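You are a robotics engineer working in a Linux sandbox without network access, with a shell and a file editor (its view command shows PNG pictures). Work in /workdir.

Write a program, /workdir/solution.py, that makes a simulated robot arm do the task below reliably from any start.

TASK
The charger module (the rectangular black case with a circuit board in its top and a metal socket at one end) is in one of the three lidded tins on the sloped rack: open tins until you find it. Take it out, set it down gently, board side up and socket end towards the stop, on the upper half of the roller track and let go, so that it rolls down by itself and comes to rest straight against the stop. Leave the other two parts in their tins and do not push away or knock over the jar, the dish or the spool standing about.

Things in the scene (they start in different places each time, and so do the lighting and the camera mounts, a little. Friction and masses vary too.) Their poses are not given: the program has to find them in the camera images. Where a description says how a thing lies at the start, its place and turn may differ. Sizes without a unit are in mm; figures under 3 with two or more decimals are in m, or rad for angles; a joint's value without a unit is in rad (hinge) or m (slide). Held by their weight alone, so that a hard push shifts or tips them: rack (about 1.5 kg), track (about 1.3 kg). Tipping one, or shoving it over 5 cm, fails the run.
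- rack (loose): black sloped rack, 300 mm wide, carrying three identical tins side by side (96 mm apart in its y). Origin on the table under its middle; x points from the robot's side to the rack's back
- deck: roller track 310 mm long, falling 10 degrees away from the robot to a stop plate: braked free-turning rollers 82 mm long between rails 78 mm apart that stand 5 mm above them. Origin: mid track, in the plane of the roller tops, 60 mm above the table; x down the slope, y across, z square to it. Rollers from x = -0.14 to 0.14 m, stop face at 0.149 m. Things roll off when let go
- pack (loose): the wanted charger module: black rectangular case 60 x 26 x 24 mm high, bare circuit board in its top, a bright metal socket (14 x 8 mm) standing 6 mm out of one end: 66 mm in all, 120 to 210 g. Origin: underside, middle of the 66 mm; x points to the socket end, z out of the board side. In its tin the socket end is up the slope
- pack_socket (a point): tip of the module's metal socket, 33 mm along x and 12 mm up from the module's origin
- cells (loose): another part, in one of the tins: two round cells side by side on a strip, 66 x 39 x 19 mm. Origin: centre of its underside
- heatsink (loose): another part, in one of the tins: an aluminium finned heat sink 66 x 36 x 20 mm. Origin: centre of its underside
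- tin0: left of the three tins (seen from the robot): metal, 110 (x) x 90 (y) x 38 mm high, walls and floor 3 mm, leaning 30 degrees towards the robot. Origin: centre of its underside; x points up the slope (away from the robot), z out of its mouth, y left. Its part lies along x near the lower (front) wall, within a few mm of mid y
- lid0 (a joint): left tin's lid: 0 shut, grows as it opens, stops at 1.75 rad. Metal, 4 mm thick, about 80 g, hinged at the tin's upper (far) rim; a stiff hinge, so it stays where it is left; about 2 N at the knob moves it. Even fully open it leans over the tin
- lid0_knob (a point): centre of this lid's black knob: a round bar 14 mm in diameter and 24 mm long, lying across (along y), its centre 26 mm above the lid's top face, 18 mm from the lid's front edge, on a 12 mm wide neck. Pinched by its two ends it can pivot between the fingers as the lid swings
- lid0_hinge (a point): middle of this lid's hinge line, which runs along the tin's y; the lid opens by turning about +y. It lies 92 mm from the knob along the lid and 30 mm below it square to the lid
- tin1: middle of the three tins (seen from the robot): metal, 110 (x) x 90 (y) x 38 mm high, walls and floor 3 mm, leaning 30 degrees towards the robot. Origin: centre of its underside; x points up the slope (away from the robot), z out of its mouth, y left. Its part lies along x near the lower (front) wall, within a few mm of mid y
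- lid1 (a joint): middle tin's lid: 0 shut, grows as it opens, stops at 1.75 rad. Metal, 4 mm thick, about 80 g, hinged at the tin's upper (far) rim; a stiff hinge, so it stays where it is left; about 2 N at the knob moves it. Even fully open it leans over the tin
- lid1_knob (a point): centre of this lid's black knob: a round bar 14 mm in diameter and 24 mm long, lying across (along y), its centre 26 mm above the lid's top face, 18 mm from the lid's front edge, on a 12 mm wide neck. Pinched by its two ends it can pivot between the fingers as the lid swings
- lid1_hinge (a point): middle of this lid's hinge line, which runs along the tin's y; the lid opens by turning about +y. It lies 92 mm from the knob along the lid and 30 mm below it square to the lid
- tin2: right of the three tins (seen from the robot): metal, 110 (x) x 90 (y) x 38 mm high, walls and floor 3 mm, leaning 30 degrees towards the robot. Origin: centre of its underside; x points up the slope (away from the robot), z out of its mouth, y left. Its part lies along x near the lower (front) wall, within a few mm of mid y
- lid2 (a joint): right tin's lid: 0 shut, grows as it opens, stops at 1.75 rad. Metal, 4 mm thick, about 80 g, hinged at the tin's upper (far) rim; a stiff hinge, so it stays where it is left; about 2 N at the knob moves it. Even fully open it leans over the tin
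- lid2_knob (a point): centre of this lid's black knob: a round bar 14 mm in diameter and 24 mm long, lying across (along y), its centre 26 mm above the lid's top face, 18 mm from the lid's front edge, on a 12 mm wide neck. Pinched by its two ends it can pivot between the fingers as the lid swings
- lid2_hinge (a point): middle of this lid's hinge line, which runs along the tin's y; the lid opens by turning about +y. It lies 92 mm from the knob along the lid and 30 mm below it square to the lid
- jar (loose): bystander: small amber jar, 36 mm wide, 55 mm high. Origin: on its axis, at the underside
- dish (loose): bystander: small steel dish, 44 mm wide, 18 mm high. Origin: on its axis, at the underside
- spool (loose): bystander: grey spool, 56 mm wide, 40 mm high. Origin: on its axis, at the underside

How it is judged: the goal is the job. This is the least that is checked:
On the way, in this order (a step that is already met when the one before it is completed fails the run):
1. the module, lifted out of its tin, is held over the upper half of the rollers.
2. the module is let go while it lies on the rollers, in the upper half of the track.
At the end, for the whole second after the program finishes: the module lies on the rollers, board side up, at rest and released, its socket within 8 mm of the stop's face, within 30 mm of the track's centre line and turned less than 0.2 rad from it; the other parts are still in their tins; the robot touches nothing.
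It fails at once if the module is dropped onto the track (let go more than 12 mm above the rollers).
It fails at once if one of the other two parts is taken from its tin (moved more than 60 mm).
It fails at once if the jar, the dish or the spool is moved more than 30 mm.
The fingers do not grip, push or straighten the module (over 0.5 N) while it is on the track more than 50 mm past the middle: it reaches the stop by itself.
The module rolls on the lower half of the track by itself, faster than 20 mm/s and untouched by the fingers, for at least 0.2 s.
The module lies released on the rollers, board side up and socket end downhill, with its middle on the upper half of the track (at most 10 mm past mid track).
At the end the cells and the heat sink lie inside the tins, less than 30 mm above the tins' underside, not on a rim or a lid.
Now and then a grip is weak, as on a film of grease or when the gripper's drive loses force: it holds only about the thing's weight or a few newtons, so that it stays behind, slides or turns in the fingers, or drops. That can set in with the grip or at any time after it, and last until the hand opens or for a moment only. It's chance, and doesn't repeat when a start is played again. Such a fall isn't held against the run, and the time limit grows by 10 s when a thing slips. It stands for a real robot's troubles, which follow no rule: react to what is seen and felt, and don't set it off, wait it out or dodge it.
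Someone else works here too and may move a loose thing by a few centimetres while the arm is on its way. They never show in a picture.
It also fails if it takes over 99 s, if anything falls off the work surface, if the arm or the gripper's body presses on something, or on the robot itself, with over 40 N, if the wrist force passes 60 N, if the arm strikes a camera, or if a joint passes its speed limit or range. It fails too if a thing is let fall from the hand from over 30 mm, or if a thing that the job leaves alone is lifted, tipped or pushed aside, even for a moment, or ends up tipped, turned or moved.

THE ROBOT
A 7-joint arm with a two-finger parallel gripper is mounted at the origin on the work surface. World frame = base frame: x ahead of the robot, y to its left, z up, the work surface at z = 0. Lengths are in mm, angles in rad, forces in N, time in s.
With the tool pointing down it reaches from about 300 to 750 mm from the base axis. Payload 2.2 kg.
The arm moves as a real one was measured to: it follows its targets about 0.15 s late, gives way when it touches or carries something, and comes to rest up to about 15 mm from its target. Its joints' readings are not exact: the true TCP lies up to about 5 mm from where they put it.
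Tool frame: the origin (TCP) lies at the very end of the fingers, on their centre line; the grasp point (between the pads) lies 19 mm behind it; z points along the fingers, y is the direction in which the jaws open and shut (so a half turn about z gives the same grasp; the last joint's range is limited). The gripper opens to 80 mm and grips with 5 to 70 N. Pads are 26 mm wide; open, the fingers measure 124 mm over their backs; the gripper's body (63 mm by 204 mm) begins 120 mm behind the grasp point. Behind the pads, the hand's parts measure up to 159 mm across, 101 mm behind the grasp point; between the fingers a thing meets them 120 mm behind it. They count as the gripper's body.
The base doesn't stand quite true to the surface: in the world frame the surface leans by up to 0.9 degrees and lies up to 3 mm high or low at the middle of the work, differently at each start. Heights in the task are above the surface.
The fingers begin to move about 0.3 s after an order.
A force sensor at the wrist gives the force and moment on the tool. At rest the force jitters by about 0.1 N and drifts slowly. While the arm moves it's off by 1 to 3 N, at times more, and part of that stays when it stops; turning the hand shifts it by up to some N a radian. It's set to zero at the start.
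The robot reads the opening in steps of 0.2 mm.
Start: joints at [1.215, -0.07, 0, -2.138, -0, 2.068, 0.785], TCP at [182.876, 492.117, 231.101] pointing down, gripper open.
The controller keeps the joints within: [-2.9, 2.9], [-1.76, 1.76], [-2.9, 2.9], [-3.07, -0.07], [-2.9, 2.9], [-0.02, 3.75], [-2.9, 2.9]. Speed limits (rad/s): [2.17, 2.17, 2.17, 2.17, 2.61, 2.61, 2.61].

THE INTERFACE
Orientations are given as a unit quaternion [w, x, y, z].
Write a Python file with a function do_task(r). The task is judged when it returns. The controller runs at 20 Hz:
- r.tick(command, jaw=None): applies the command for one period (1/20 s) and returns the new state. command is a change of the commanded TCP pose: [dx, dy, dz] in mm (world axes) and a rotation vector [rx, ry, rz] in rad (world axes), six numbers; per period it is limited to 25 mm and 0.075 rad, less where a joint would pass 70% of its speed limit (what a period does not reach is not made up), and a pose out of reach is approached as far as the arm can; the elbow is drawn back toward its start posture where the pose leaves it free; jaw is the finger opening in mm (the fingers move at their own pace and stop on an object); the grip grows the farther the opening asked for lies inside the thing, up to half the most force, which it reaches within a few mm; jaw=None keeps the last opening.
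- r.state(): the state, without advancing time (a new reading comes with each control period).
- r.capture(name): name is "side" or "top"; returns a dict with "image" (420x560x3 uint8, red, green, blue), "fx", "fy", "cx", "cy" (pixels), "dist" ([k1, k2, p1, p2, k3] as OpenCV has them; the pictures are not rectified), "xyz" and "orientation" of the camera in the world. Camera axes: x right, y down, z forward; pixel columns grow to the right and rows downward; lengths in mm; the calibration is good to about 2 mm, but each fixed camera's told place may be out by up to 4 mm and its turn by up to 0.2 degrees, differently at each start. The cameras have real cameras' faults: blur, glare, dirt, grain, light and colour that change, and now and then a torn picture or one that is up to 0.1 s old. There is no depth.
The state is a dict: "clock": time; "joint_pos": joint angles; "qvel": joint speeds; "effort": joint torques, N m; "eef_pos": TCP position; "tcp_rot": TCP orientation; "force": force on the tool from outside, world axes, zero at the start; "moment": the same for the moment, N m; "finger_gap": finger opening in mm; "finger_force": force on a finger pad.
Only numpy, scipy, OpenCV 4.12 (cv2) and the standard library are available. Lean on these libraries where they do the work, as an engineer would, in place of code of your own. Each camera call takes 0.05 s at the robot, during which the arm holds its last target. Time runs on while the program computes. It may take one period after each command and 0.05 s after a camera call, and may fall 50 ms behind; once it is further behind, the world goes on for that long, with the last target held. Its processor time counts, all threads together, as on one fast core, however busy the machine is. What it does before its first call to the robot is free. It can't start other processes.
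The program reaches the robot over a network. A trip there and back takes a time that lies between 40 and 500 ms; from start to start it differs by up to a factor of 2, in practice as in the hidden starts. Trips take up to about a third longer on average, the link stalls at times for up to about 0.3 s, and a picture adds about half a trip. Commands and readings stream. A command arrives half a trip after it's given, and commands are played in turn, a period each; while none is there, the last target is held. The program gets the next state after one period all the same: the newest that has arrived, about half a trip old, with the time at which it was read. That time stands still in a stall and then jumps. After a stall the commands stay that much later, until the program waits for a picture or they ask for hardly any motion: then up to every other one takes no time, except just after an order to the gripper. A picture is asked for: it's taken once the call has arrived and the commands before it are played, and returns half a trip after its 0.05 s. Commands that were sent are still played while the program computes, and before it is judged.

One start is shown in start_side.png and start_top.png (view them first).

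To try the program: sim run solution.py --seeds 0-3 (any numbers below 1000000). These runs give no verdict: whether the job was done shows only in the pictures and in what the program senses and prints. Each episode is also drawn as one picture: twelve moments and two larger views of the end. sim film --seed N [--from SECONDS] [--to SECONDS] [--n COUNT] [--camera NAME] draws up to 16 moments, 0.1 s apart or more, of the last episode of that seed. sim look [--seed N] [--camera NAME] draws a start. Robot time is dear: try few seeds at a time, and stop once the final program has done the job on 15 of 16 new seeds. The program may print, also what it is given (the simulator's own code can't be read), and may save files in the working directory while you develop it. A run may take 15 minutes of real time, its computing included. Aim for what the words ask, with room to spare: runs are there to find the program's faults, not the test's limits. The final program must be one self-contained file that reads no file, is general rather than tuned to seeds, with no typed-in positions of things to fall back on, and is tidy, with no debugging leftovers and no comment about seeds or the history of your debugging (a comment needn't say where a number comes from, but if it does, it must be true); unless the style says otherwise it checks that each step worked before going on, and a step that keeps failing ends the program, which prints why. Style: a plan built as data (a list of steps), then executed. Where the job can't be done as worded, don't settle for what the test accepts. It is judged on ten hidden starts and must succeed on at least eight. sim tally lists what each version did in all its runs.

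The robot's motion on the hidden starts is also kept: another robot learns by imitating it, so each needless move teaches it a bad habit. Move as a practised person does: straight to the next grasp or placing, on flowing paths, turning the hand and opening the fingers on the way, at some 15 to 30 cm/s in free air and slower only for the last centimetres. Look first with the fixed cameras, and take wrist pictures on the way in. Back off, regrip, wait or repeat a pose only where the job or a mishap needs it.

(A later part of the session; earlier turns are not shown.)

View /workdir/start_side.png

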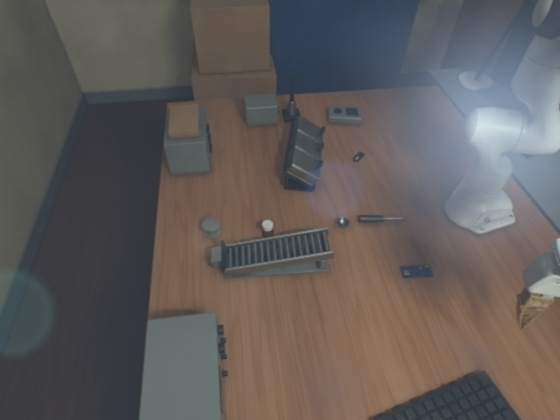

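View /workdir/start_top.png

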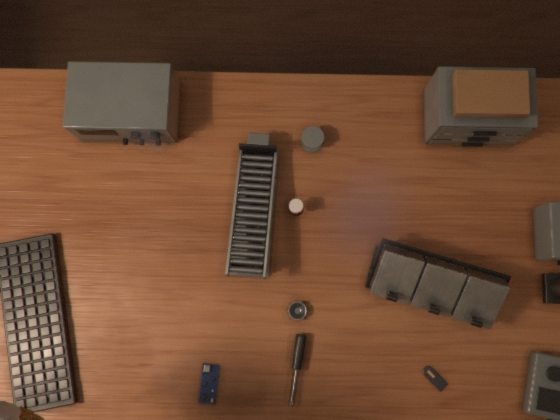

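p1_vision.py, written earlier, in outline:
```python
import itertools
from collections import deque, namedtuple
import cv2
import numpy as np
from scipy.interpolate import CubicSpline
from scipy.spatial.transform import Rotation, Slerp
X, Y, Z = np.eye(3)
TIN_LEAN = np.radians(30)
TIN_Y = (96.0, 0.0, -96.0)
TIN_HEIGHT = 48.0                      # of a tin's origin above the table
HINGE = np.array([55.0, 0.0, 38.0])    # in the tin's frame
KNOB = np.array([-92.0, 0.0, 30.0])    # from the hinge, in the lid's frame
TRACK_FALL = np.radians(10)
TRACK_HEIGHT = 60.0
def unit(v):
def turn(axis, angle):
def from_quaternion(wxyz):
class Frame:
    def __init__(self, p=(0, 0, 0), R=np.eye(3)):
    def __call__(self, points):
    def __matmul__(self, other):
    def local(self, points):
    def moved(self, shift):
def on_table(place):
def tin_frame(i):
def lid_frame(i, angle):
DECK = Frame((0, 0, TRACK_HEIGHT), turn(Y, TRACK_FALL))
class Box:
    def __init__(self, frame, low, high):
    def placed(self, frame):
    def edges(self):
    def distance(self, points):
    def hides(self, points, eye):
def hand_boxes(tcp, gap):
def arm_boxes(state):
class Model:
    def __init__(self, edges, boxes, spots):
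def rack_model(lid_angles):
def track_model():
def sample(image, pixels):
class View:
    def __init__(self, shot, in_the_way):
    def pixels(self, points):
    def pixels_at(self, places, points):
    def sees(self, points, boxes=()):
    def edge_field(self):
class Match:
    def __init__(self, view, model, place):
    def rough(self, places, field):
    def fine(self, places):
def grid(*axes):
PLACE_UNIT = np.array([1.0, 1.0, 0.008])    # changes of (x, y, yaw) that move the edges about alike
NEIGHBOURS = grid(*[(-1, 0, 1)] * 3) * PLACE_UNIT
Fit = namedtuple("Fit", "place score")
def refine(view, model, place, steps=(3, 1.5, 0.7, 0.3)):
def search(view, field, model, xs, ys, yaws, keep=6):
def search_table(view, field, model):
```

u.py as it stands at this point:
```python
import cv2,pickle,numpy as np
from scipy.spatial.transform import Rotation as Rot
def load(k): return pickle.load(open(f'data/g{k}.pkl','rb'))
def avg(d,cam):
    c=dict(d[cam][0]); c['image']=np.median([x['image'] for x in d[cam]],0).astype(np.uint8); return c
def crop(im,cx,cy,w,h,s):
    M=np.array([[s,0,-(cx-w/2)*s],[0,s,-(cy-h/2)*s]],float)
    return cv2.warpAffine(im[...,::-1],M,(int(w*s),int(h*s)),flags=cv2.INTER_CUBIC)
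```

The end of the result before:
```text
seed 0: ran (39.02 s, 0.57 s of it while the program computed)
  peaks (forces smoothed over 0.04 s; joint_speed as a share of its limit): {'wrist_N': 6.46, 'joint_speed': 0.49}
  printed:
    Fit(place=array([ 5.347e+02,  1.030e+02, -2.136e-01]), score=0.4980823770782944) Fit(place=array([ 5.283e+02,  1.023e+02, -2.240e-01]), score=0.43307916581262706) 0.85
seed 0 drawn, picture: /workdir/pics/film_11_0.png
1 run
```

View /workdir/pics/film_11_0.png

```bash
cd /workdir; cat > a1.py <<'E'
from p1_vision import *
from u import crop
import pickle,sys
np.set_printoptions(precision=1,suppress=True,linewidth=200)
d=pickle.load(open('data/e0.pkl','rb'));F=on_table(d['pl'])
for k,s in enumerate(d['L'][:330]):
    if k%2: continue
    print(k,s['tag'],'%.2f'%s['clock'],'ref',F.local(s['ref']),'m-ref',(s['eef_pos']-s['ref'])@F.R,'m-cmd',(s['eef_pos']-s['cmd'])@F.R,'rot',np.degrees(Rotation.from_matrix(from_quaternion(s['tcp_rot'])@s['cmdR'].T).as_rotvec()),'F',s['force']@F.R,'%.1f %.1f'%(s['finger_gap'],s['finger_force']))
rows=[]
for s in d['shots'][1:]:
    rows.append(np.hstack([crop(s['top']['image'],240,262,200,140,2),crop(s['side']['image'],340,220,200,140,2)]))
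rows.append(rows[0]*0)
cv2.imwrite('z.png',np.hstack([np.vstack(rows[:4]),np.vstack(rows[4:8])]))
E
python3 a1.py
```

View /workdir/z.png

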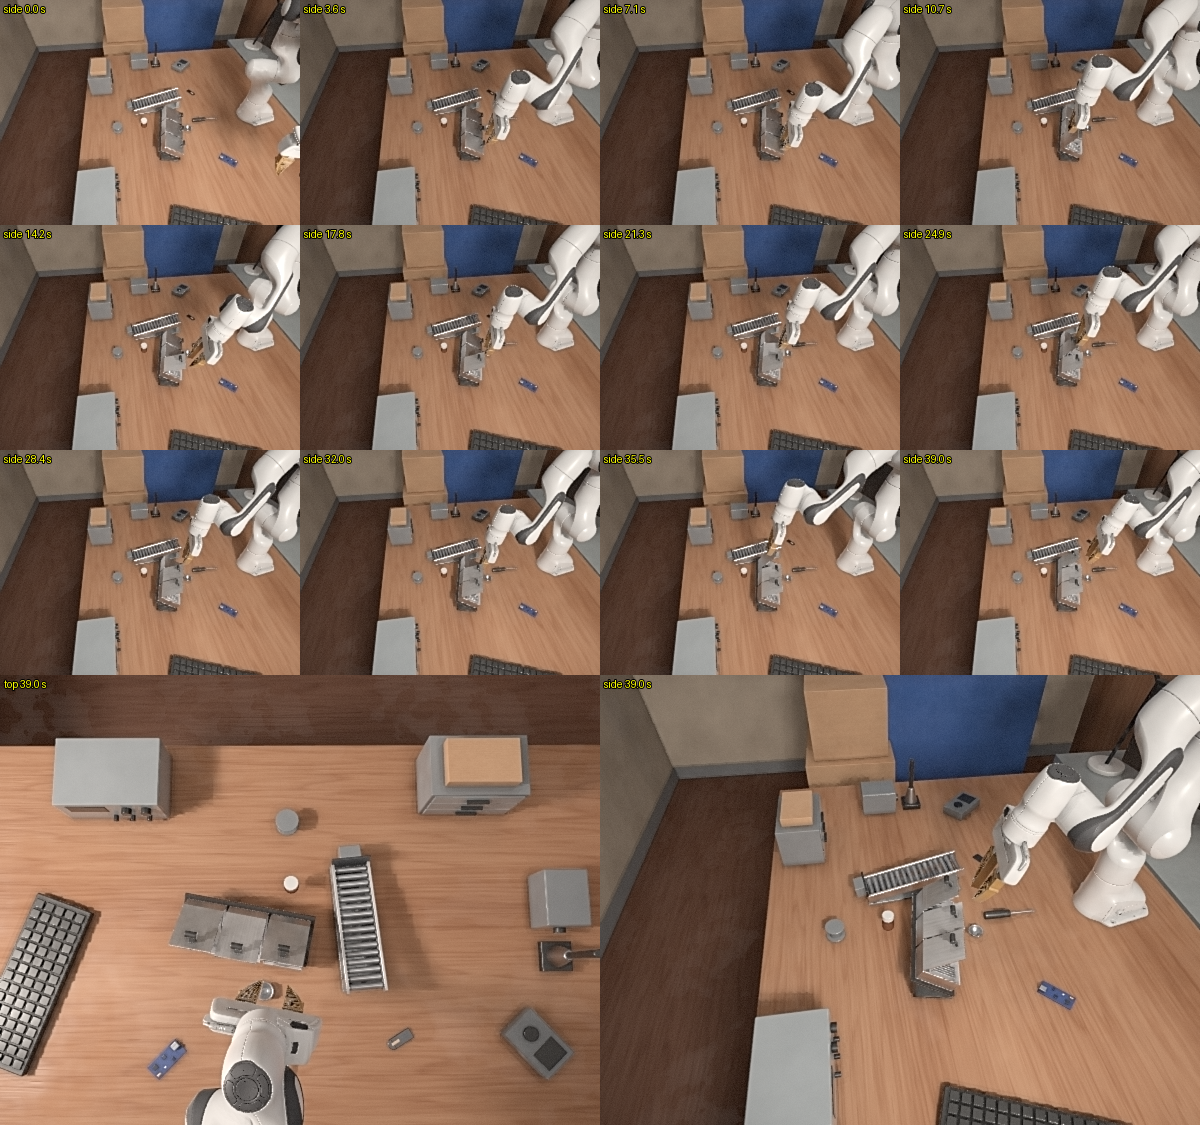

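```text
0 pre0 0.90 ref [-424.3  304.3  230.1] m-ref [-0.   0.1  0. ] m-cmd [-0.   0.1  0. ] rot [ 0. -0.  0.] F [ 0.  -0.   0.1] 80.5 0.0
2 pre0 1.00 ref [-423.6  303.9  229.9] m-ref [-0.8  0.5  0.2] m-cmd [-0.8  0.5  0.2] rot [-0.   0.   0.2] F [ 0.1 -0.1 -0.1] 80.5 0.0
4 pre0 1.10 ref [-421.   302.3  229.1] m-ref [-3.4  2.   1. ] m-cmd [-3.4  2.   1. ] rot [-0.   0.1  0.8] F [ 0.  -0.1 -0.1] 80.5 0.0
6 pre0 1.19 ref [-415.7  299.2  227.5] m-ref [-8.6  5.1  2.6] m-cmd [-8.6  5.1  2.6] rot [-0.1  0.2  2. ] F [-0.1 -0.1  0.1] 80.5 0.0
8 pre0 1.30 ref [-407.2  294.2  225. ] m-ref [-15.9   9.3   4.3] m-cmd [-15.9   9.3   4.3] rot [-0.3  0.5  3.8] F [-1.1 -0.1  0.3] 76.4 0.0
10 pre0 1.39 ref [-395.2  287.1  221.5] m-ref [-24.1  14.    5.9] m-cmd [-24.1  14.    5.9] rot [-0.7  1.   6. ] F [-1.   1.  -0.4] 68.1 0.0
12 pre0 1.50 ref [-379.8  277.9  216.9] m-ref [-31.2  18.    6.6] m-cmd [-31.2  18.    6.6] rot [-1.4  1.6  7.9] F [-0.5  1.4 -0.2] 57.3 0.0
14 pre0 1.59 ref [-361.   266.8  211.3] m-ref [-39.7  23.2   8.2] m-cmd [-39.7  23.2   8.2] rot [-1.8  2.4 10.1] F [-0.9  1.3  0.3] 51.1 0.0
16 pre0 1.70 ref [-339.4  254.   204.9] m-ref [-44.9  27.    9.6] m-cmd [-44.9  27.    9.6] rot [-2.1  2.8 11.7] F [-0.2  0.5 -0.2] 50.1 0.0
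18 pre0 1.80 ref [-315.2  239.7  197.7] m-ref [-50.   30.4  11.4] m-cmd [-50.   30.4  11.4] rot [-2.3  3.1 13.4] F [-0.6  0.7 -0.4] 49.9 0.0
20 pre0 1.89 ref [-289.3  224.3  190. ] m-ref [-56.1  33.8  13.5] m-cmd [-56.1  33.8  13.5] rot [-2.5  3.4 15.2] F [1.9 0.7 0.3] 49.9 0.0
22 pre0 2.00 ref [-262.2  208.3  182. ] m-ref [-57.1  33.8  13.9] m-cmd [-57.1  33.8  13.9] rot [-2.5  3.6 15.8] F [ 1.1 -0.1  0.1] 49.9 0.0
24 pre0 2.10 ref [-234.8  192.   173.9] m-ref [-58.6  34.   14.3] m-cmd [-58.6  34.   14.3] rot [-2.5  3.7 16.4] F [ 1.2 -0.2  1. ] 49.9 0.0
26 pre0 2.20 ref [-207.7  176.   165.9] m-ref [-58.9  33.3  14.2] m-cmd [-58.9  33.3  14.2] rot [-2.4  3.7 16.6] F [ 0.5 -1.2  0.2] 49.9 0.0
28 pre0 2.30 ref [-181.8  160.6  158.2] m-ref [-57.8  31.6  13.7] m-cmd [-57.8  31.6  13.7] rot [-2.2  3.7 16.3] F [2.2 0.7 0.6] 49.9 0.0
30 pre0 2.40 ref [-157.6  146.3  151. ] m-ref [-56.   28.6  14. ] m-cmd [-56.   28.6  14. ] rot [-2.   3.5 15.6] F [ 3.  -1.2 -1.2] 49.9 0.0
32 pre0 2.50 ref [-136.   133.5  144.6] m-ref [-53.3  24.5  15.1] m-cmd [-53.3  24.5  15.1] rot [-1.6  3.2 14.6] F [ 2.5 -1.8 -0.3] 49.9 0.0
34 pre0 2.60 ref [-117.2  122.4  139. ] m-ref [-49.4  20.3  15.5] m-cmd [-49.4  20.3  15.5] rot [-1.3  2.9 13.2] F [ 3.1 -3.2  0.1] 49.9 0.0
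36 pre0 2.70 ref [-101.8  113.2  134.4] m-ref [-44.   16.4  14. ] m-cmd [-44.   16.4  14. ] rot [-1.   2.6 11.5] F [ 3.4 -1.3 -0.6] 49.9 0.0
38 pre0 2.80 ref [-89.8 106.2 130.9] m-ref [-38.3  12.1  10.6] m-cmd [-38.3  12.1  10.6] rot [-0.8  2.3  9.6] F [ 4.7 -2.5 -1.1] 49.9 0.0
40 pre0 2.89 ref [-81.3 101.1 128.4] m-ref [-33.1   8.5   7.6] m-cmd [-33.1   8.5   7.6] rot [-0.6  2.1  7.9] F [ 4.  -3.9  0.6] 49.9 0.0
42 pre0 2.99 ref [-76.   98.  126.8] m-ref [-25.9   4.8   5.1] m-cmd [-25.9   4.8   5.1] rot [-0.4  1.8  5.9] F [ 4.  -4.1  0.1] 49.9 0.0
44 pre0 3.10 ref [-73.4  96.5 126. ] m-ref [-18.4   1.4   3. ] m-cmd [-18.4   1.4   3. ] rot [-0.2  1.6  3.8] F [ 4.4 -2.1  0.7] 49.9 0.0
46 pre0 3.20 ref [-72.7  96.  125.8] m-ref [-13.   -1.1   1.5] m-cmd [-13.   -1.1   1.5] rot [-0.1  1.4  2.3] F [ 3.7 -3.5  0.2] 49.9 0.0
48 pre0 3.30 ref [-72.6  96.  125.8] m-ref [-9.6 -2.6  0.4] m-cmd [-9.6 -2.6  0.4] rot [-0.1  1.3  1.3] F [ 3.9 -3.2  0. ] 49.9 0.0
50 pre0 3.39 ref [-72.6  96.  125.8] m-ref [-8.4 -3.2  0. ] m-cmd [-8.4 -3.2  0. ] rot [-0.   1.3  0.8] F [ 3.7 -3.3  0.6] 49.9 0.0
52 pre0 3.49 ref [-72.6  96.  125.8] m-ref [-8.3 -2.8  0.2] m-cmd [-8.3 -2.8  0.2] rot [0.  1.3 0.6] F [ 3.2 -2.7  0.5] 49.9 0.0
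54 pre0 3.60 ref [-72.6  96.  125.8] m-ref [-8.5 -2.3  0.3] m-cmd [-8.5 -2.3  0.3] rot [0.  1.3 0.5] F [ 3.1 -2.8  0.2] 49.9 0.0
56 pre0 3.69 ref [-72.6  96.  125.8] m-ref [-8.5 -2.3  0.3] m-cmd [-8.5 -2.3  0.3] rot [0.  1.2 0.5] F [ 3.4 -3.   0.2] 49.9 0.0
58 set0 3.80 ref [-72.6  96.  125.8] m-ref [-8.4 -2.5  0.3] m-cmd [-9.4 -2.8  0.3] rot [0.  1.4 0.5] F [ 3.5 -3.   0.2] 49.9 0.0
60 set0 3.90 ref [-72.6  96.  125.8] m-ref [-8.3 -2.6  0.3] m-cmd [-11.3  -3.5   0.5] rot [0.  1.7 0.6] F [ 3.6 -3.3  0.1] 49.9 0.0
62 set0 4.00 ref [-72.6  96.  125.8] m-ref [-7.9 -2.4  0.5] m-cmd [-12.9  -3.9   0.7] rot [0.  1.9 0.7] F [ 2.9 -2.8  0.3] 49.9 0.0
64 set0 4.09 ref [-72.6  96.  125.8] m-ref [-6.7 -2.1  0.8] m-cmd [-13.5  -4.2   1.2] rot [0.1 1.9 0.7] F [ 3.5 -2.8  0.5] 49.9 0.0
66 set0 4.20 ref [-72.6  96.  125.8] m-ref [-4.6 -1.6  0.9] m-cmd [-12.9  -4.2   1.4] rot [0.1 1.8 0.6] F [ 3.8 -3.   0.8] 49.9 0.0
68 set0 4.30 ref [-72.6  96.  125.8] m-ref [-2.7 -1.1  0.6] m-cmd [-12.   -4.    1.4] rot [0.  1.7 0.6] F [ 4.  -3.1  0.4] 49.9 0.0
70 set0 4.40 ref [-72.6  96.  125.8] m-ref [-1.1 -0.7  0.2] m-cmd [-11.   -3.8   1.1] rot [0.  1.6 0.5] F [ 3.1 -3.1  0.3] 49.9 0.0
72 set0 4.49 ref [-72.6  96.  125.8] m-ref [-0.  -0.3 -0.1] m-cmd [-10.1  -3.6   0.8] rot [-0.   1.4  0.5] F [ 3.7 -2.8  0.3] 49.9 0.0
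74 set0 4.60 ref [-72.6  96.  125.8] m-ref [ 0.8  0.1 -0.4] m-cmd [-9.2 -3.3  0.4] rot [-0.1  1.3  0.4] F [ 3.8 -2.9  0.5] 49.9 0.0
76 set0 4.69 ref [-72.6  96.  125.8] m-ref [ 1.2  0.3 -0.5] m-cmd [-8.6 -3.   0.3] rot [-0.1  1.3  0.4] F [ 3.4 -3.2  0.6] 49.9 0.0
78 in0 5.12 ref [-72.6  96.  125.7] m-ref [ 1.3  0.3 -0.3] m-cmd [-8.3 -2.9  0.4] rot [-0.1  1.2  0.4] F [ 3.2 -3.2  0.5] 49.9 0.0
80 in0 5.22 ref [-72.2  96.  123.4] m-ref [1.  0.3 2. ] m-cmd [-8.7 -2.9  2.7] rot [-0.1  1.2  0.4] F [ 3.5 -3.1  0.5] 49.9 0.0
82 in0 5.33 ref [-71.1  96.  116.9] m-ref [-0.2  0.3  8.4] m-cmd [-9.9 -2.9  9.1] rot [-0.1  1.2  0.4] F [ 3.6 -3.1  0.5] 49.9 0.0
84 in0 5.42 ref [-69.3  96.  106.9] m-ref [-1.9  0.2 17.7] m-cmd [-11.5  -3.1  18.4] rot [-0.1  1.2  0.4] F [ 3.3 -3.3  1. ] 49.9 0.0
86 in0 5.53 ref [-67.3  96.   95.5] m-ref [-3.   0.  25.3] m-cmd [-12.7  -3.3  26. ] rot [-0.2  1.3  0.3] F [ 3.6 -3.4  1.8] 49.9 0.0
88 in0 5.62 ref [-65.5  96.   85.4] m-ref [-3.1 -0.4 27. ] m-cmd [-12.7  -3.7  27.7] rot [-0.2  1.3  0.3] F [ 3.2 -2.8  1.1] 49.9 0.0
90 in0 5.72 ref [-64.4  96.   79. ] m-ref [-2.1 -0.9 21.5] m-cmd [-11.8  -4.2  22.1] rot [-0.4  1.4  0.3] F [ 4.7 -3.6  1.7] 49.9 0.0
92 in0 5.83 ref [-64.   96.   76.7] m-ref [-0.7 -1.3 11.1] m-cmd [-10.3  -4.6  11.8] rot [-0.5  1.5  0.3] F [ 4.2 -3.6  0.4] 49.9 0.0
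94 in0 5.92 ref [-64.   96.   76.6] m-ref [ 0.7 -1.3  1.6] m-cmd [-8.9 -4.6  2.3] rot [-0.5  1.5  0.3] F [ 4.3 -3.   0.5] 49.9 0.0
96 in0 6.03 ref [-64.   96.   76.6] m-ref [ 1.5 -0.9 -2.7] m-cmd [-8.1 -4.1 -2. ] rot [-0.4  1.4  0.3] F [ 3.6 -2.6  0. ] 49.9 0.0
98 in0 6.12 ref [-64.   96.   76.6] m-ref [ 2.2 -0.2 -2.5] m-cmd [-7.4 -3.4 -1.9] rot [-0.4  1.3  0.3] F [ 3.6 -2.8  0.2] 49.9 0.0
100 in0 6.22 ref [-64.   96.   76.6] m-ref [ 3.   0.7 -1.7] m-cmd [-6.3 -2.5 -1.3] rot [-0.4  1.2  0.3] F [ 3.8 -3.4  0.4] 49.9 0.0
102 in0 6.33 ref [-64.   96.   76.6] m-ref [ 3.2  0.9 -1.5] m-cmd [-5.4 -2.2 -1.5] rot [-0.4  1.1  0.3] F [ 3.8 -3.3  0.5] 49.9 0.0
104 in0 6.42 ref [-64.   96.   76.6] m-ref [ 3.2  0.9 -1.6] m-cmd [-4.7 -2.  -1.9] rot [-0.5  1.1  0.2] F [ 3.7 -3.1  0.2] 49.9 0.0
106 in0 6.53 ref [-64.   96.   76.6] m-ref [ 3.1  0.9 -1.6] m-cmd [-3.9 -1.7 -2.3] rot [-0.5  1.   0.2] F [ 3.7 -3.1  0.3] 49.9 0.0
108 in0 6.62 ref [-64.   96.   76.6] m-ref [ 3.1  1.  -1.6] m-cmd [-3.3 -1.4 -2.7] rot [-0.6  1.   0.2] F [ 3.5 -3.   0.5] 49.9 0.0
110 in0 6.72 ref [-64.   96.   76.6] m-ref [ 3.   1.1 -1.6] m-cmd [-2.6 -1.1 -3.1] rot [-0.6  0.9  0.1] F [ 4.  -2.9  0.5] 49.9 0.0
112 close0 6.83 ref [-64.   96.   76.6] m-ref [ 2.9  1.1 -1.6] m-cmd [-2.3 -0.9 -3.3] rot [-0.6  0.9  0.1] F [ 3.8 -2.8  0.5] 49.9 0.0
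114 close0 6.92 ref [-64.   96.   76.6] m-ref [ 2.9  1.2 -1.6] m-cmd [-2.3 -0.9 -3.3] rot [-0.6  0.9  0.1] F [ 3.5 -2.7  0.4] 49.9 0.0
116 close0 7.03 ref [-64.   96.   76.6] m-ref [ 2.8  1.2 -1.7] m-cmd [-2.4 -0.8 -3.4] rot [-0.6  0.9  0.1] F [ 3.7 -2.9  0.3] 49.9 0.0
118 close0 7.12 ref [-64.   96.   76.6] m-ref [ 2.8  1.2 -1.7] m-cmd [-2.4 -0.8 -3.4] rot [-0.6  0.9  0.1] F [ 3.5 -3.   0.5] 49.9 0.0
120 close0 7.22 ref [-64.   96.   76.6] m-ref [ 2.8  1.2 -1.7] m-cmd [-2.4 -0.8 -3.4] rot [-0.6  1.   0.1] F [ 3.5 -2.8  0.5] 46.0 0.0
122 close0 7.33 ref [-64.   96.   76.6] m-ref [ 2.8  1.3 -1.7] m-cmd [-2.5 -0.8 -3.4] rot [-0.6  1.   0.1] F [ 3.7 -2.8  0.5] 36.8 0.0
124 close0 7.42 ref [-64.   96.   76.6] m-ref [ 2.8  1.1 -1.8] m-cmd [-2.4 -1.  -3.4] rot [-0.6  1.   0.1] F [ 3.  -8.   1.5] 27.7 2.9
126 close0 7.52 ref [-64.   96.   76.6] m-ref [ 3.5 -0.3 -2. ] m-cmd [-1.8 -2.4 -3.7] rot [-0.6  1.  -0.1] F [ 6.9 -4.5  0.5] 21.0 35.0
128 close0 7.62 ref [-64.   96.   76.6] m-ref [ 3.5 -0.4 -2.1] m-cmd [-1.8 -2.5 -3.7] rot [-0.6  1.  -0.1] F [ 5.1 -3.3  0.5] 21.0 35.0
130 close0 7.72 ref [-64.   96.   76.6] m-ref [ 3.5 -0.4 -2. ] m-cmd [-1.7 -2.4 -3.7] rot [-0.6  1.  -0.1] F [ 5.4 -3.6  0.9] 21.0 35.0
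132 arc0 8.15 ref [-64.   96.   76.8] m-ref [ 3.5 -0.4 -2.2] m-cmd [-1.7 -2.4 -3.9] rot [-0.6  1.  -0.1] F [ 5.3 -3.4  1.4] 21.0 35.0
134 arc0 8.25 ref [-64.3  96.   78.2] m-ref [ 3.8 -0.4 -3.6] m-cmd [-1.4 -2.4 -5.3] rot [-0.6  1.  -0.1] F [ 5.4 -3.7  1.5] 21.0 35.0
136 arc0 8.35 ref [-64.8  96.   80.9] m-ref [ 4.3 -0.4 -6.3] m-cmd [-0.9 -2.4 -8. ] rot [-0.6  1.  -0.1] F [ 5.4 -3.8  1. ] 21.0 35.0
138 arc0 8.45 ref [-65.3  96.   84.8] m-ref [  4.9  -0.3 -10.2] m-cmd [ -0.4  -2.3 -11.8] rot [-0.6  1.  -0.1] F [ 5.4 -3.8 -0.2] 21.0 35.0
140 arc0 8.55 ref [-65.8  96.   89.8] m-ref [  5.5  -0.1 -14.6] m-cmd [  0.2  -2.1 -16.3] rot [-0.5  1.  -0.1] F [ 3.3 -5.4 -1.2] 21.0 35.0
142 arc0 8.65 ref [-66.   96.   95.9] m-ref [  6.1   0.8 -19. ] m-cmd [  0.8  -1.2 -20.7] rot [-0.4  0.8 -0. ] F [ 2.9 -6.6 -2.1] 21.0 35.0
144 arc0 8.75 ref [-65.9  96.  102.7] m-ref [  6.1   1.7 -22.6] m-cmd [  0.9  -0.4 -24.3] rot [-0.3  0.6 -0. ] F [ 3.2 -5.2 -2.6] 21.0 35.0
146 arc0 8.85 ref [-65.1  96.  110.2] m-ref [  5.1   2.  -25.1] m-cmd [ -0.2  -0.  -26.8] rot [-0.3  0.5  0. ] F [ 2.2 -5.  -3.2] 21.0 35.0
148 arc0 8.95 ref [-63.6  96.  118.3] m-ref [  3.4   2.2 -26.3] m-cmd [ -1.8   0.1 -28. ] rot [-0.3  0.4 -0. ] F [ 1.6 -5.9 -3.1] 21.0 35.0
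150 arc0 9.05 ref [-61.3  96.  126.6] m-ref [  1.3   2.  -26.8] m-cmd [ -3.9   0.  -28.4] rot [-0.3  0.2 -0.1] F [ 2.1 -5.2 -2.9] 21.0 35.0
152 arc0 9.15 ref [-58.1  96.  135.1] m-ref [ -1.    2.  -26.7] m-cmd [ -6.2  -0.1 -28.4] rot [-0.3 -0.  -0.2] F [ 2.6 -3.9 -2.5] 21.0 35.0
154 arc0 9.25 ref [-54.   96.  143.4] m-ref [ -3.2   1.8 -26.3] m-cmd [ -8.4  -0.3 -27.9] rot [-0.4 -0.2 -0.3] F [ 1.9 -3.9 -2.5] 21.0 35.0
156 arc0 9.35 ref [-49.1  96.  151.4] m-ref [ -5.1   1.8 -25.3] m-cmd [-10.3  -0.3 -27. ] rot [-0.4 -0.3 -0.4] F [ 2.4 -3.6 -2.9] 21.0 35.0
158 arc0 9.45 ref [-43.4  96.  158.8] m-ref [ -6.9   1.7 -23.9] m-cmd [-12.1  -0.3 -25.6] rot [-0.4 -0.4 -0.5] F [ 1.8 -3.5 -1.8] 21.0 35.0
160 arc0 9.55 ref [-37.1  96.  165.6] m-ref [ -8.5   1.6 -22.4] m-cmd [-13.8  -0.5 -24. ] rot [-0.4 -0.5 -0.5] F [ 1.7 -3.5 -2.6] 21.0 35.0
162 arc0 9.65 ref [-30.4  96.  171.6] m-ref [-10.2   1.4 -20.9] m-cmd [-15.5  -0.6 -22.6] rot [-0.4 -0.5 -0.6] F [ 2.6 -4.3 -1.3] 21.0 35.0
164 arc0 9.75 ref [-23.4  96.  176.8] m-ref [-13.1   1.2 -20.7] m-cmd [-18.3  -0.8 -22.4] rot [-0.4 -0.5 -0.6] F [ 2.  -3.8 -2.8] 21.0 35.0
166 arc0 9.85 ref [-16.4  96.  181.1] m-ref [-14.5   1.  -18.7] m-cmd [-19.7  -1.1 -20.3] rot [-0.4 -0.6 -0.5] F [ 4.  -2.5 -4.2] 21.0 35.0
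168 arc0 9.95 ref [ -9.7  96.  184.5] m-ref [-14.4   0.4 -15. ] m-cmd [-19.6  -1.6 -16.7] rot [-0.3 -0.9 -0.5] F [ 4.3 -1.9 -5.8] 21.0 35.0
170 arc0 10.04 ref [ -3.4  96.  187.2] m-ref [-15.   -0.1 -12.4] m-cmd [-20.2  -2.2 -14.1] rot [-0.2 -1.  -0.5] F [ 4.1 -1.4 -5.9] 21.0 35.0
172 arc0 10.15 ref [  2.3  96.  189.1] m-ref [-14.7  -0.3 -10.4] m-cmd [-19.9  -2.3 -12.1] rot [-0.2 -0.9 -0.5] F [ 3.1 -1.8 -5.1] 21.0 35.0
174 arc0 10.25 ref [  7.2  96.  190.5] m-ref [-14.2  -0.5  -8.8] m-cmd [-19.4  -2.5 -10.4] rot [-0.3 -0.8 -0.5] F [ 1.6 -2.7 -4. ] 21.0 35.0
176 arc0 10.35 ref [ 11.1  96.  191.3] m-ref [-12.8  -0.7  -7.1] m-cmd [-18.   -2.7  -8.7] rot [-0.3 -0.7 -0.5] F [ 2.  -3.6 -3.8] 21.0 35.0
178 arc0 10.45 ref [ 13.8  96.  191.9] m-ref [-10.6  -0.9  -5.6] m-cmd [-15.8  -2.9  -7.2] rot [-0.4 -0.6 -0.5] F [ 1.4 -2.5 -3.3] 21.0 35.0
180 arc0 10.55 ref [ 15.2  96.  192.1] m-ref [-7.8 -1.  -4.5] m-cmd [-13.1  -3.   -6.1] rot [-0.4 -0.5 -0.5] F [ 1.7 -3.1 -2.4] 21.0 35.0
182 arc0 10.65 ref [ 15.4  96.  192.1] m-ref [-4.6 -1.  -3.7] m-cmd [-9.8 -3.1 -5.4] rot [-0.4 -0.4 -0.6] F [ 1.9 -3.6 -1.8] 21.0 35.0
184 arc0 10.75 ref [ 15.4  96.  192.1] m-ref [-2.3 -1.1 -3.2] m-cmd [-7.5 -3.1 -4.9] rot [-0.5 -0.4 -0.6] F [ 1.  -3.7 -1.6] 21.0 35.0
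186 arc0 10.85 ref [ 15.4  96.  192.1] m-ref [-1.2 -1.1 -3. ] m-cmd [-6.4 -3.1 -4.6] rot [-0.5 -0.3 -0.7] F [ 1.  -3.6 -1.7] 21.0 35.0
188 arc0 10.95 ref [ 15.4  96.  192.1] m-ref [-1.  -1.1 -2.9] m-cmd [-6.3 -3.1 -4.6] rot [-0.5 -0.3 -0.7] F [ 1.1 -3.3 -1.9] 21.0 35.0
190 rel0 11.05 ref [ 15.4  96.  192.1] m-ref [-1.  -1.1 -2.9] m-cmd [-6.2 -3.1 -4.6] rot [-0.5 -0.3 -0.7] F [ 1.1 -3.3 -2. ] 21.0 35.0
192 rel0 11.15 ref [ 15.4  96.  192.1] m-ref [-1.  -1.1 -3. ] m-cmd [-6.3 -3.2 -4.6] rot [-0.5 -0.3 -0.7] F [ 1.1 -3.3 -2.1] 21.0 35.0
194 rel0 11.25 ref [ 15.4  96.  192.1] m-ref [-1.  -1.1 -2.9] m-cmd [-6.3 -3.1 -4.6] rot [-0.5 -0.3 -0.6] F [ 1.1 -3.3 -2. ] 21.0 35.0
196 rel0 11.35 ref [ 15.4  96.  192.1] m-ref [-1.  -1.1 -2.9] m-cmd [-6.3 -3.1 -4.6] rot [-0.5 -0.3 -0.7] F [ 1.  -3.2 -2. ] 21.0 35.0
198 rel0 11.45 ref [ 15.4  96.  192.1] m-ref [-0.9 -1.1 -2.9] m-cmd [-6.2 -3.1 -4.5] rot [-0.5 -0.3 -0.6] F [ 2.1 -3.3 -1.8] 22.4 4.8
200 rel0 11.55 ref [ 15.4  96.  192.1] m-ref [ 1.4 -0.6 -0.4] m-cmd [-3.8 -2.6 -2. ] rot [-0.4 -0.5 -0.6] F [ 3.7 -2.9  0.6] 30.4 0.0
202 rel0 11.65 ref [ 15.4  96.  192.1] m-ref [3.8 0.  2.2] m-cmd [-1.4 -2.   0.5] rot [-0.3 -0.8 -0.6] F [ 4.  -3.   1.6] 40.2 0.0
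204 up0 11.75 ref [ 15.3  96.  192.4] m-ref [4.  0.2 2.2] m-cmd [-1.2 -1.8  0.5] rot [-0.3 -0.8 -0.5] F [ 4.  -3.4  0.8] 48.2 0.0
206 up0 11.85 ref [ 14.3  96.  197.8] m-ref [ 4.8  0.4 -3.5] m-cmd [-0.4 -1.6 -5.2] rot [-0.3 -0.8 -0.5] F [ 3.7 -3.3  0.7] 49.8 0.0
208 up0 11.95 ref [ 11.9  96.  211.2] m-ref [  7.2   0.5 -17. ] m-cmd [  1.9  -1.5 -18.7] rot [-0.3 -0.8 -0.5] F [ 4.1 -3.   0.3] 49.9 0.0
210 up0 12.05 ref [  8.8  96.  228.1] m-ref [ 10.8   1.  -33.1] m-cmd [  5.6  -1.  -34.7] rot [-0.3 -0.9 -0.5] F [ 3.4 -3.3 -0.5] 49.9 0.0
212 up0 12.15 ref [  6.4  96.  241.4] m-ref [ 15.3   3.  -41.4] m-cmd [ 10.   1. -43.] rot [-0.3 -1.1 -0.5] F [ 4.8 -3.2 -0.8] 49.9 0.0
214 up0 12.25 ref [  5.4  96.  246.9] m-ref [ 17.4   5.  -34.4] m-cmd [ 12.2   3.  -36.1] rot [-0.3 -1.3 -0.5] F [ 3.8 -1.8 -0.4] 49.9 0.0
216 up0 12.35 ref [  5.3  96.  247. ] m-ref [ 16.4   5.7 -16.7] m-cmd [ 11.2   3.6 -18.3] rot [-0.4 -1.4 -0.5] F [ 4.4 -2.   0.7] 49.9 0.0
218 up0 12.45 ref [  2.7  96.  244.5] m-ref [15.6  4.7  0.8] m-cmd [10.4  2.7 -0.9] rot [-0.4 -1.2 -0.5] F [ 2.5 -3.   3. ] 49.9 0.0
220 up0 12.55 ref [ -4.9  96.  237.1] m-ref [20.4  3.3 13.8] m-cmd [15.1  1.3 12.2] rot [-0.3 -0.4 -0.5] F [ 3.2 -2.9  2.3] 49.9 0.0
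222 up0 12.65 ref [-17.9  96.  224.3] m-ref [31.7  2.7 25. ] m-cmd [26.5  0.7 23.3] rot [-0.1  1.2 -0.4] F [ 4.5 -2.7  1.6] 49.9 0.0
224 up0 12.75 ref [-34.8  96.  207.6] m-ref [42.9  1.9 34.9] m-cmd [37.6 -0.1 33.3] rot [ 0.   3.5 -0.2] F [ 3.7 -3.7  2.4] 49.9 0.0
226 up0 12.85 ref [-53.3  96.  189.5] m-ref [50.4  3.3 40.6] m-cmd [45.2  1.3 38.9] rot [0.3 6.  0.2] F [ 3.9 -3.1  1.7] 49.9 0.0
228 up0 12.95 ref [-70.2  96.  172.8] m-ref [53.3  5.4 40.4] m-cmd [48.   3.4 38.7] rot [0.4 7.4 0.3] F [ 4.9 -3.7  2. ] 49.9 0.0
230 up0 13.05 ref [-83.2  96.  160. ] m-ref [48.3  6.4 34.9] m-cmd [43.1  4.4 33.3] rot [0.1 7.5 0.3] F [ 0.6 -3.8  7.2] 49.9 3.7
232 up0 13.15 ref [-90.8  96.  152.5] m-ref [35.6  6.7 26.1] m-cmd [30.4  4.7 24.4] rot [-0.5  6.4  0.3] F [ 4.4 -2.5  1.7] 49.9 0.4
234 up0 13.25 ref [-93.4  96.  150. ] m-ref [20.7  4.7 11.7] m-cmd [15.5  2.7 10. ] rot [-0.9  4.9  0.3] F [ 2.9 -2.5  0.7] 49.9 0.3
236 up0 13.35 ref [-93.5  96.  149.9] m-ref [ 7.8  2.8 -1. ] m-cmd [ 2.6  0.8 -2.7] rot [-1.1  3.5  0.3] F [ 3.4 -3.   0.2] 49.9 0.0
238 up0 13.45 ref [-93.5  96.  149.9] m-ref [ 1.4  2.2 -6.6] m-cmd [-3.9  0.1 -8.2] rot [-1.1  2.6  0.3] F [ 2.  -2.5  0.8] 49.9 0.0
240 up0 13.54 ref [-93.5  96.  149.9] m-ref [ 0.7  2.2 -6.2] m-cmd [-4.5  0.1 -7.9] rot [-0.9  2.1  0.3] F [ 3.  -2.6  0.7] 49.9 0.0
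242 up0 13.65 ref [-93.5  96.  149.9] m-ref [ 1.9  2.3 -3.8] m-cmd [-3.3  0.3 -5.5] rot [-0.8  1.7  0.2] F [ 3.4 -3.4  1. ] 49.9 0.0
244 pre1 14.12 ref [-93.5  95.9 149.9] m-ref [ 2.4  2.3 -2.9] m-cmd [-2.8  0.3 -4.6] rot [-0.8  1.6  0.1] F [ 3.9 -3.1  1.1] 49.9 0.0
246 pre1 14.21 ref [-93.1  94.5 149.5] m-ref [ 2.1  3.8 -2.5] m-cmd [-3.2  1.8 -4.2] rot [-0.8  1.5  0.1] F [ 3.8 -3.   1.2] 49.9 0.0
248 pre1 14.32 ref [-92.1  89.8 148.4] m-ref [ 1.1  8.4 -1.4] m-cmd [-4.2  6.4 -3. ] rot [-0.9  1.   0.1] F [ 3.6 -2.8  1.2] 49.9 0.0
250 pre1 14.42 ref [-90.3  81.4 146.2] m-ref [-0.5 16.1  0.5] m-cmd [-5.7 14.  -1.1] rot [-1.1  0.2  0.1] F [ 3.7 -2.6  1.3] 49.9 0.0
252 pre1 14.52 ref [-87.7  69.6 143.3] m-ref [-1.7 24.4  2.5] m-cmd [-7.  22.3  0.8] rot [-1.4 -0.9 -0.3] F [ 3.2 -1.9  1.7] 49.9 0.0
254 pre1 14.62 ref [-84.7  55.5 139.7] m-ref [-1.4 30.   4. ] m-cmd [-6.7 28.   2.3] rot [-2.  -2.  -0.7] F [ 3.  -2.7  1.2] 49.9 0.0
256 pre1 14.72 ref [-81.4  40.5 136. ] m-ref [-0.4 32.3  4.8] m-cmd [-5.6 30.3  3.2] rot [-2.4 -2.6 -0.9] F [ 3.4 -3.2  1.1] 49.9 0.0
258 pre1 14.82 ref [-78.4  26.4 132.4] m-ref [ 0.9 31.6  5.1] m-cmd [-4.3 29.6  3.4] rot [-2.4 -2.7 -1.1] F [ 3.  -2.6  1.5] 49.9 0.0
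260 pre1 14.92 ref [-75.8  14.6 129.5] m-ref [ 2.2 28.4  4.5] m-cmd [-3.  26.3  2.9] rot [-2.2 -2.5 -1.1] F [ 2.  -3.4  0.1] 49.9 1.0
262 pre1 15.02 ref [-74.    6.2 127.4] m-ref [ 2.2 23.9  2.5] m-cmd [-3.  21.8  0.8] rot [-1.8 -2.  -0.9] F [ 1.4 -3.4 -0.4] 49.9 1.0
264 pre1 15.12 ref [-73.    1.5 126.2] m-ref [ 3.4 17.5  0.7] m-cmd [-1.8 15.4 -1. ] rot [-1.4 -1.5 -0.7] F [ 1.5 -2.3  0.8] 49.9 1.1
266 pre1 15.22 ref [-72.7   0.1 125.8] m-ref [ 5.5 10.6 -0.5] m-cmd [ 0.3  8.5 -2.1] rot [-1.  -1.  -0.6] F [ 2.3 -2.9  0.3] 49.9 0.9
268 pre1 15.32 ref [-72.6  -0.  125.8] m-ref [ 7.1  5.8 -1.1] m-cmd [ 1.9  3.8 -2.8] rot [-0.7 -0.7 -0.4] F [ 3.  -4.   0.5] 49.9 0.3
270 pre1 15.42 ref [-72.6  -0.  125.8] m-ref [ 8.1  3.6 -1.2] m-cmd [ 2.9  1.5 -2.9] rot [-0.6 -0.6 -0.4] F [ 3.5 -3.7  0.9] 49.9 0.0
272 pre1 15.52 ref [-72.6  -0.  125.8] m-ref [ 8.1  3.5 -1.2] m-cmd [ 2.9  1.4 -2.9] rot [-0.5 -0.5 -0.4] F [ 3.3 -3.3  0.6] 49.9 0.0
274 pre1 15.61 ref [-72.6  -0.  125.8] m-ref [ 8.1  3.5 -1.2] m-cmd [ 2.9  1.5 -2.9] rot [-0.5 -0.5 -0.4] F [ 3.7 -3.4  0.5] 49.9 0.0
276 pre1 15.72 ref [-72.6  -0.  125.8] m-ref [ 8.   3.6 -1.3] m-cmd [ 2.8  1.6 -2.9] rot [-0.5 -0.5 -0.3] F [ 3.9 -2.9  0.6] 49.9 0.0
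278 set1 15.82 ref [-72.6  -0.  125.8] m-ref [ 8.   3.7 -1.3] m-cmd [ 3.7  2.1 -3.1] rot [-0.4 -0.7 -0.4] F [ 3.8 -3.   0.6] 49.9 0.0
280 set1 15.92 ref [-72.6  -0.  125.8] m-ref [ 8.   3.6 -1.3] m-cmd [ 5.6  2.9 -3.4] rot [-0.4 -1.  -0.6] F [ 3.7 -3.   0.5] 49.9 0.0
282 set1 16.02 ref [-72.6  -0.  125.8] m-ref [ 7.9  3.7 -1.2] m-cmd [ 7.5  3.9 -3.7] rot [-0.4 -1.4 -0.6] F [ 3.6 -2.9  0.6] 49.9 0.0
284 set1 16.11 ref [-72.6  -0.  125.8] m-ref [ 7.2  3.5 -1.6] m-cmd [ 8.6  4.5 -4.4] rot [-0.3 -1.6 -0.7] F [ 3.7 -3.   0.8] 49.9 0.0
286 set1 16.22 ref [-72.6  -0.  125.8] m-ref [ 5.7  2.7 -2.3] m-cmd [ 8.7  4.5 -5.5] rot [-0.3 -1.5 -0.7] F [ 3.8 -3.1  0.7] 49.9 0.0
288 set1 16.32 ref [-72.6  -0.  125.8] m-ref [ 4.   1.8 -2.6] m-cmd [ 8.4  4.3 -6.3] rot [-0.3 -1.4 -0.6] F [ 3.5 -3.   0.7] 49.9 0.0
290 set1 16.40 ref [-72.6  -0.  125.8] m-ref [ 2.7  1.2 -2.2] m-cmd [ 7.9  4.  -6.6] rot [-0.3 -1.2 -0.6] F [ 3.2 -3.5  0.6] 49.9 0.0
292 set1 16.52 ref [-72.6  -0.  125.8] m-ref [ 1.1  0.5 -1.3] m-cmd [ 7.   3.6 -6.2] rot [-0.3 -1.  -0.5] F [ 3.7 -2.7  0.7] 49.9 0.0
294 set1 16.62 ref [-72.6  -0.  125.8] m-ref [ 0.2  0.2 -0.4] m-cmd [ 6.2  3.4 -5.5] rot [-0.3 -0.9 -0.4] F [ 3.7 -3.1  0.5] 49.9 0.0
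296 set1 16.72 ref [-72.6  -0.  125.8] m-ref [-0.4 -0.1  0.2] m-cmd [ 5.6  3.1 -4.9] rot [-0.3 -0.8 -0.3] F [ 3.4 -2.5  0.5] 49.9 0.0
298 in1 17.17 ref [-72.6  -0.  125.7] m-ref [-1.  -0.4  0.9] m-cmd [ 5.   2.8 -4.2] rot [-0.4 -0.7 -0.3] F [ 3.8 -3.1  0.7] 49.9 0.0
300 in1 17.27 ref [-72.2   0.  123.4] m-ref [-1.3 -0.4  3.2] m-cmd [ 4.7  2.8 -1.9] rot [-0.4 -0.7 -0.3] F [ 3.9 -3.   0.4] 49.9 0.0
302 in1 17.37 ref [-71.1  -0.  116.9] m-ref [-2.5 -0.4  9.6] m-cmd [3.5 2.8 4.5] rot [-0.4 -0.7 -0.3] F [ 3.8 -3.1  0.5] 49.9 0.0
304 in1 17.46 ref [-69.3  -0.  106.9] m-ref [-4.5 -0.7 19.4] m-cmd [ 1.5  2.5 14.3] rot [-0.4 -0.6 -0.3] F [ 3.8 -3.1  0.5] 49.9 0.0
306 in1 17.57 ref [-67.3  -0.   95.5] m-ref [-8.9 -2.6 28.3] m-cmd [-2.9  0.6 23.1] rot [-0.5 -0.3 -0.4] F [ 3.3 -1.7 -0.2] 49.9 0.0
308 in1 17.66 ref [-65.5  -0.   85.4] m-ref [-14.1  -5.5  32.7] m-cmd [-8.1 -2.3 27.6] rot [-0.7  0.3 -0.5] F [ 2.6 -2.6  1.4] 49.9 0.0
310 in1 17.77 ref [-64.4  -0.   79. ] m-ref [-16.6  -7.   28.9] m-cmd [-10.6  -3.8  23.7] rot [-0.8  0.7 -0.5] F [ 3.  -3.2  0.3] 49.9 0.0
312 in1 17.87 ref [-64.   -0.   76.7] m-ref [-16.   -7.1  19.6] m-cmd [-10.   -3.9  14.5] rot [-0.7  0.9 -0.6] F [ 4.1 -2.5  0.2] 49.9 0.0
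314 in1 17.97 ref [-64.   -0.   76.6] m-ref [-14.8  -6.8   9.5] m-cmd [-8.8 -3.6  4.3] rot [-0.6  1.1 -0.6] F [ 3.7 -2.4  0.5] 49.9 0.0
316 in1 18.07 ref [-64.   -0.   76.6] m-ref [-14.   -6.5   3.7] m-cmd [-8.  -3.3 -1.4] rot [-0.6  1.1 -0.6] F [ 3.5 -2.4 -0.1] 49.9 0.0
318 in1 18.17 ref [-64.   -0.   76.6] m-ref [-13.1  -6.    3.1] m-cmd [-7.1 -2.8 -2. ] rot [-0.5  1.  -0.6] F [ 3.5 -3.1  0.3] 49.9 0.0
320 in1 18.27 ref [-64.   -0.   76.6] m-ref [-12.1  -5.2   4. ] m-cmd [-7.6 -2.7 -0.7] rot [-0.5  1.1 -0.5] F [ 3.6 -3.1  0.4] 49.9 0.0
322 in1 18.37 ref [-64.   -0.   76.6] m-ref [-11.8  -5.    4.3] m-cmd [-10.2  -3.7   0.5] rot [-0.5  1.5 -0.6] F [ 3.8 -3.5  0.5] 49.9 0.0
324 in1 18.46 ref [-64.   -0.   76.6] m-ref [-11.4  -4.8   4.5] m-cmd [-12.6  -4.7   1.8] rot [-0.5  1.8 -0.6] F [ 3.7 -3.4  0.5] 49.9 0.0
326 in1 18.57 ref [-64.   -0.   76.6] m-ref [-9.6 -3.7  5.2] m-cmd [-13.5  -4.7   3.6] rot [-0.4  1.8 -0.6] F [ 3.4 -2.8  1. ] 49.9 0.0
328 in1 18.67 ref [-64.   -0.   76.6] m-ref [-7.7 -2.5  5.1] m-cmd [-13.7  -4.3   4.8] rot [-0.2  1.7 -0.6] F [ 3.4 -3.1  0.2] 49.9 0.0
```

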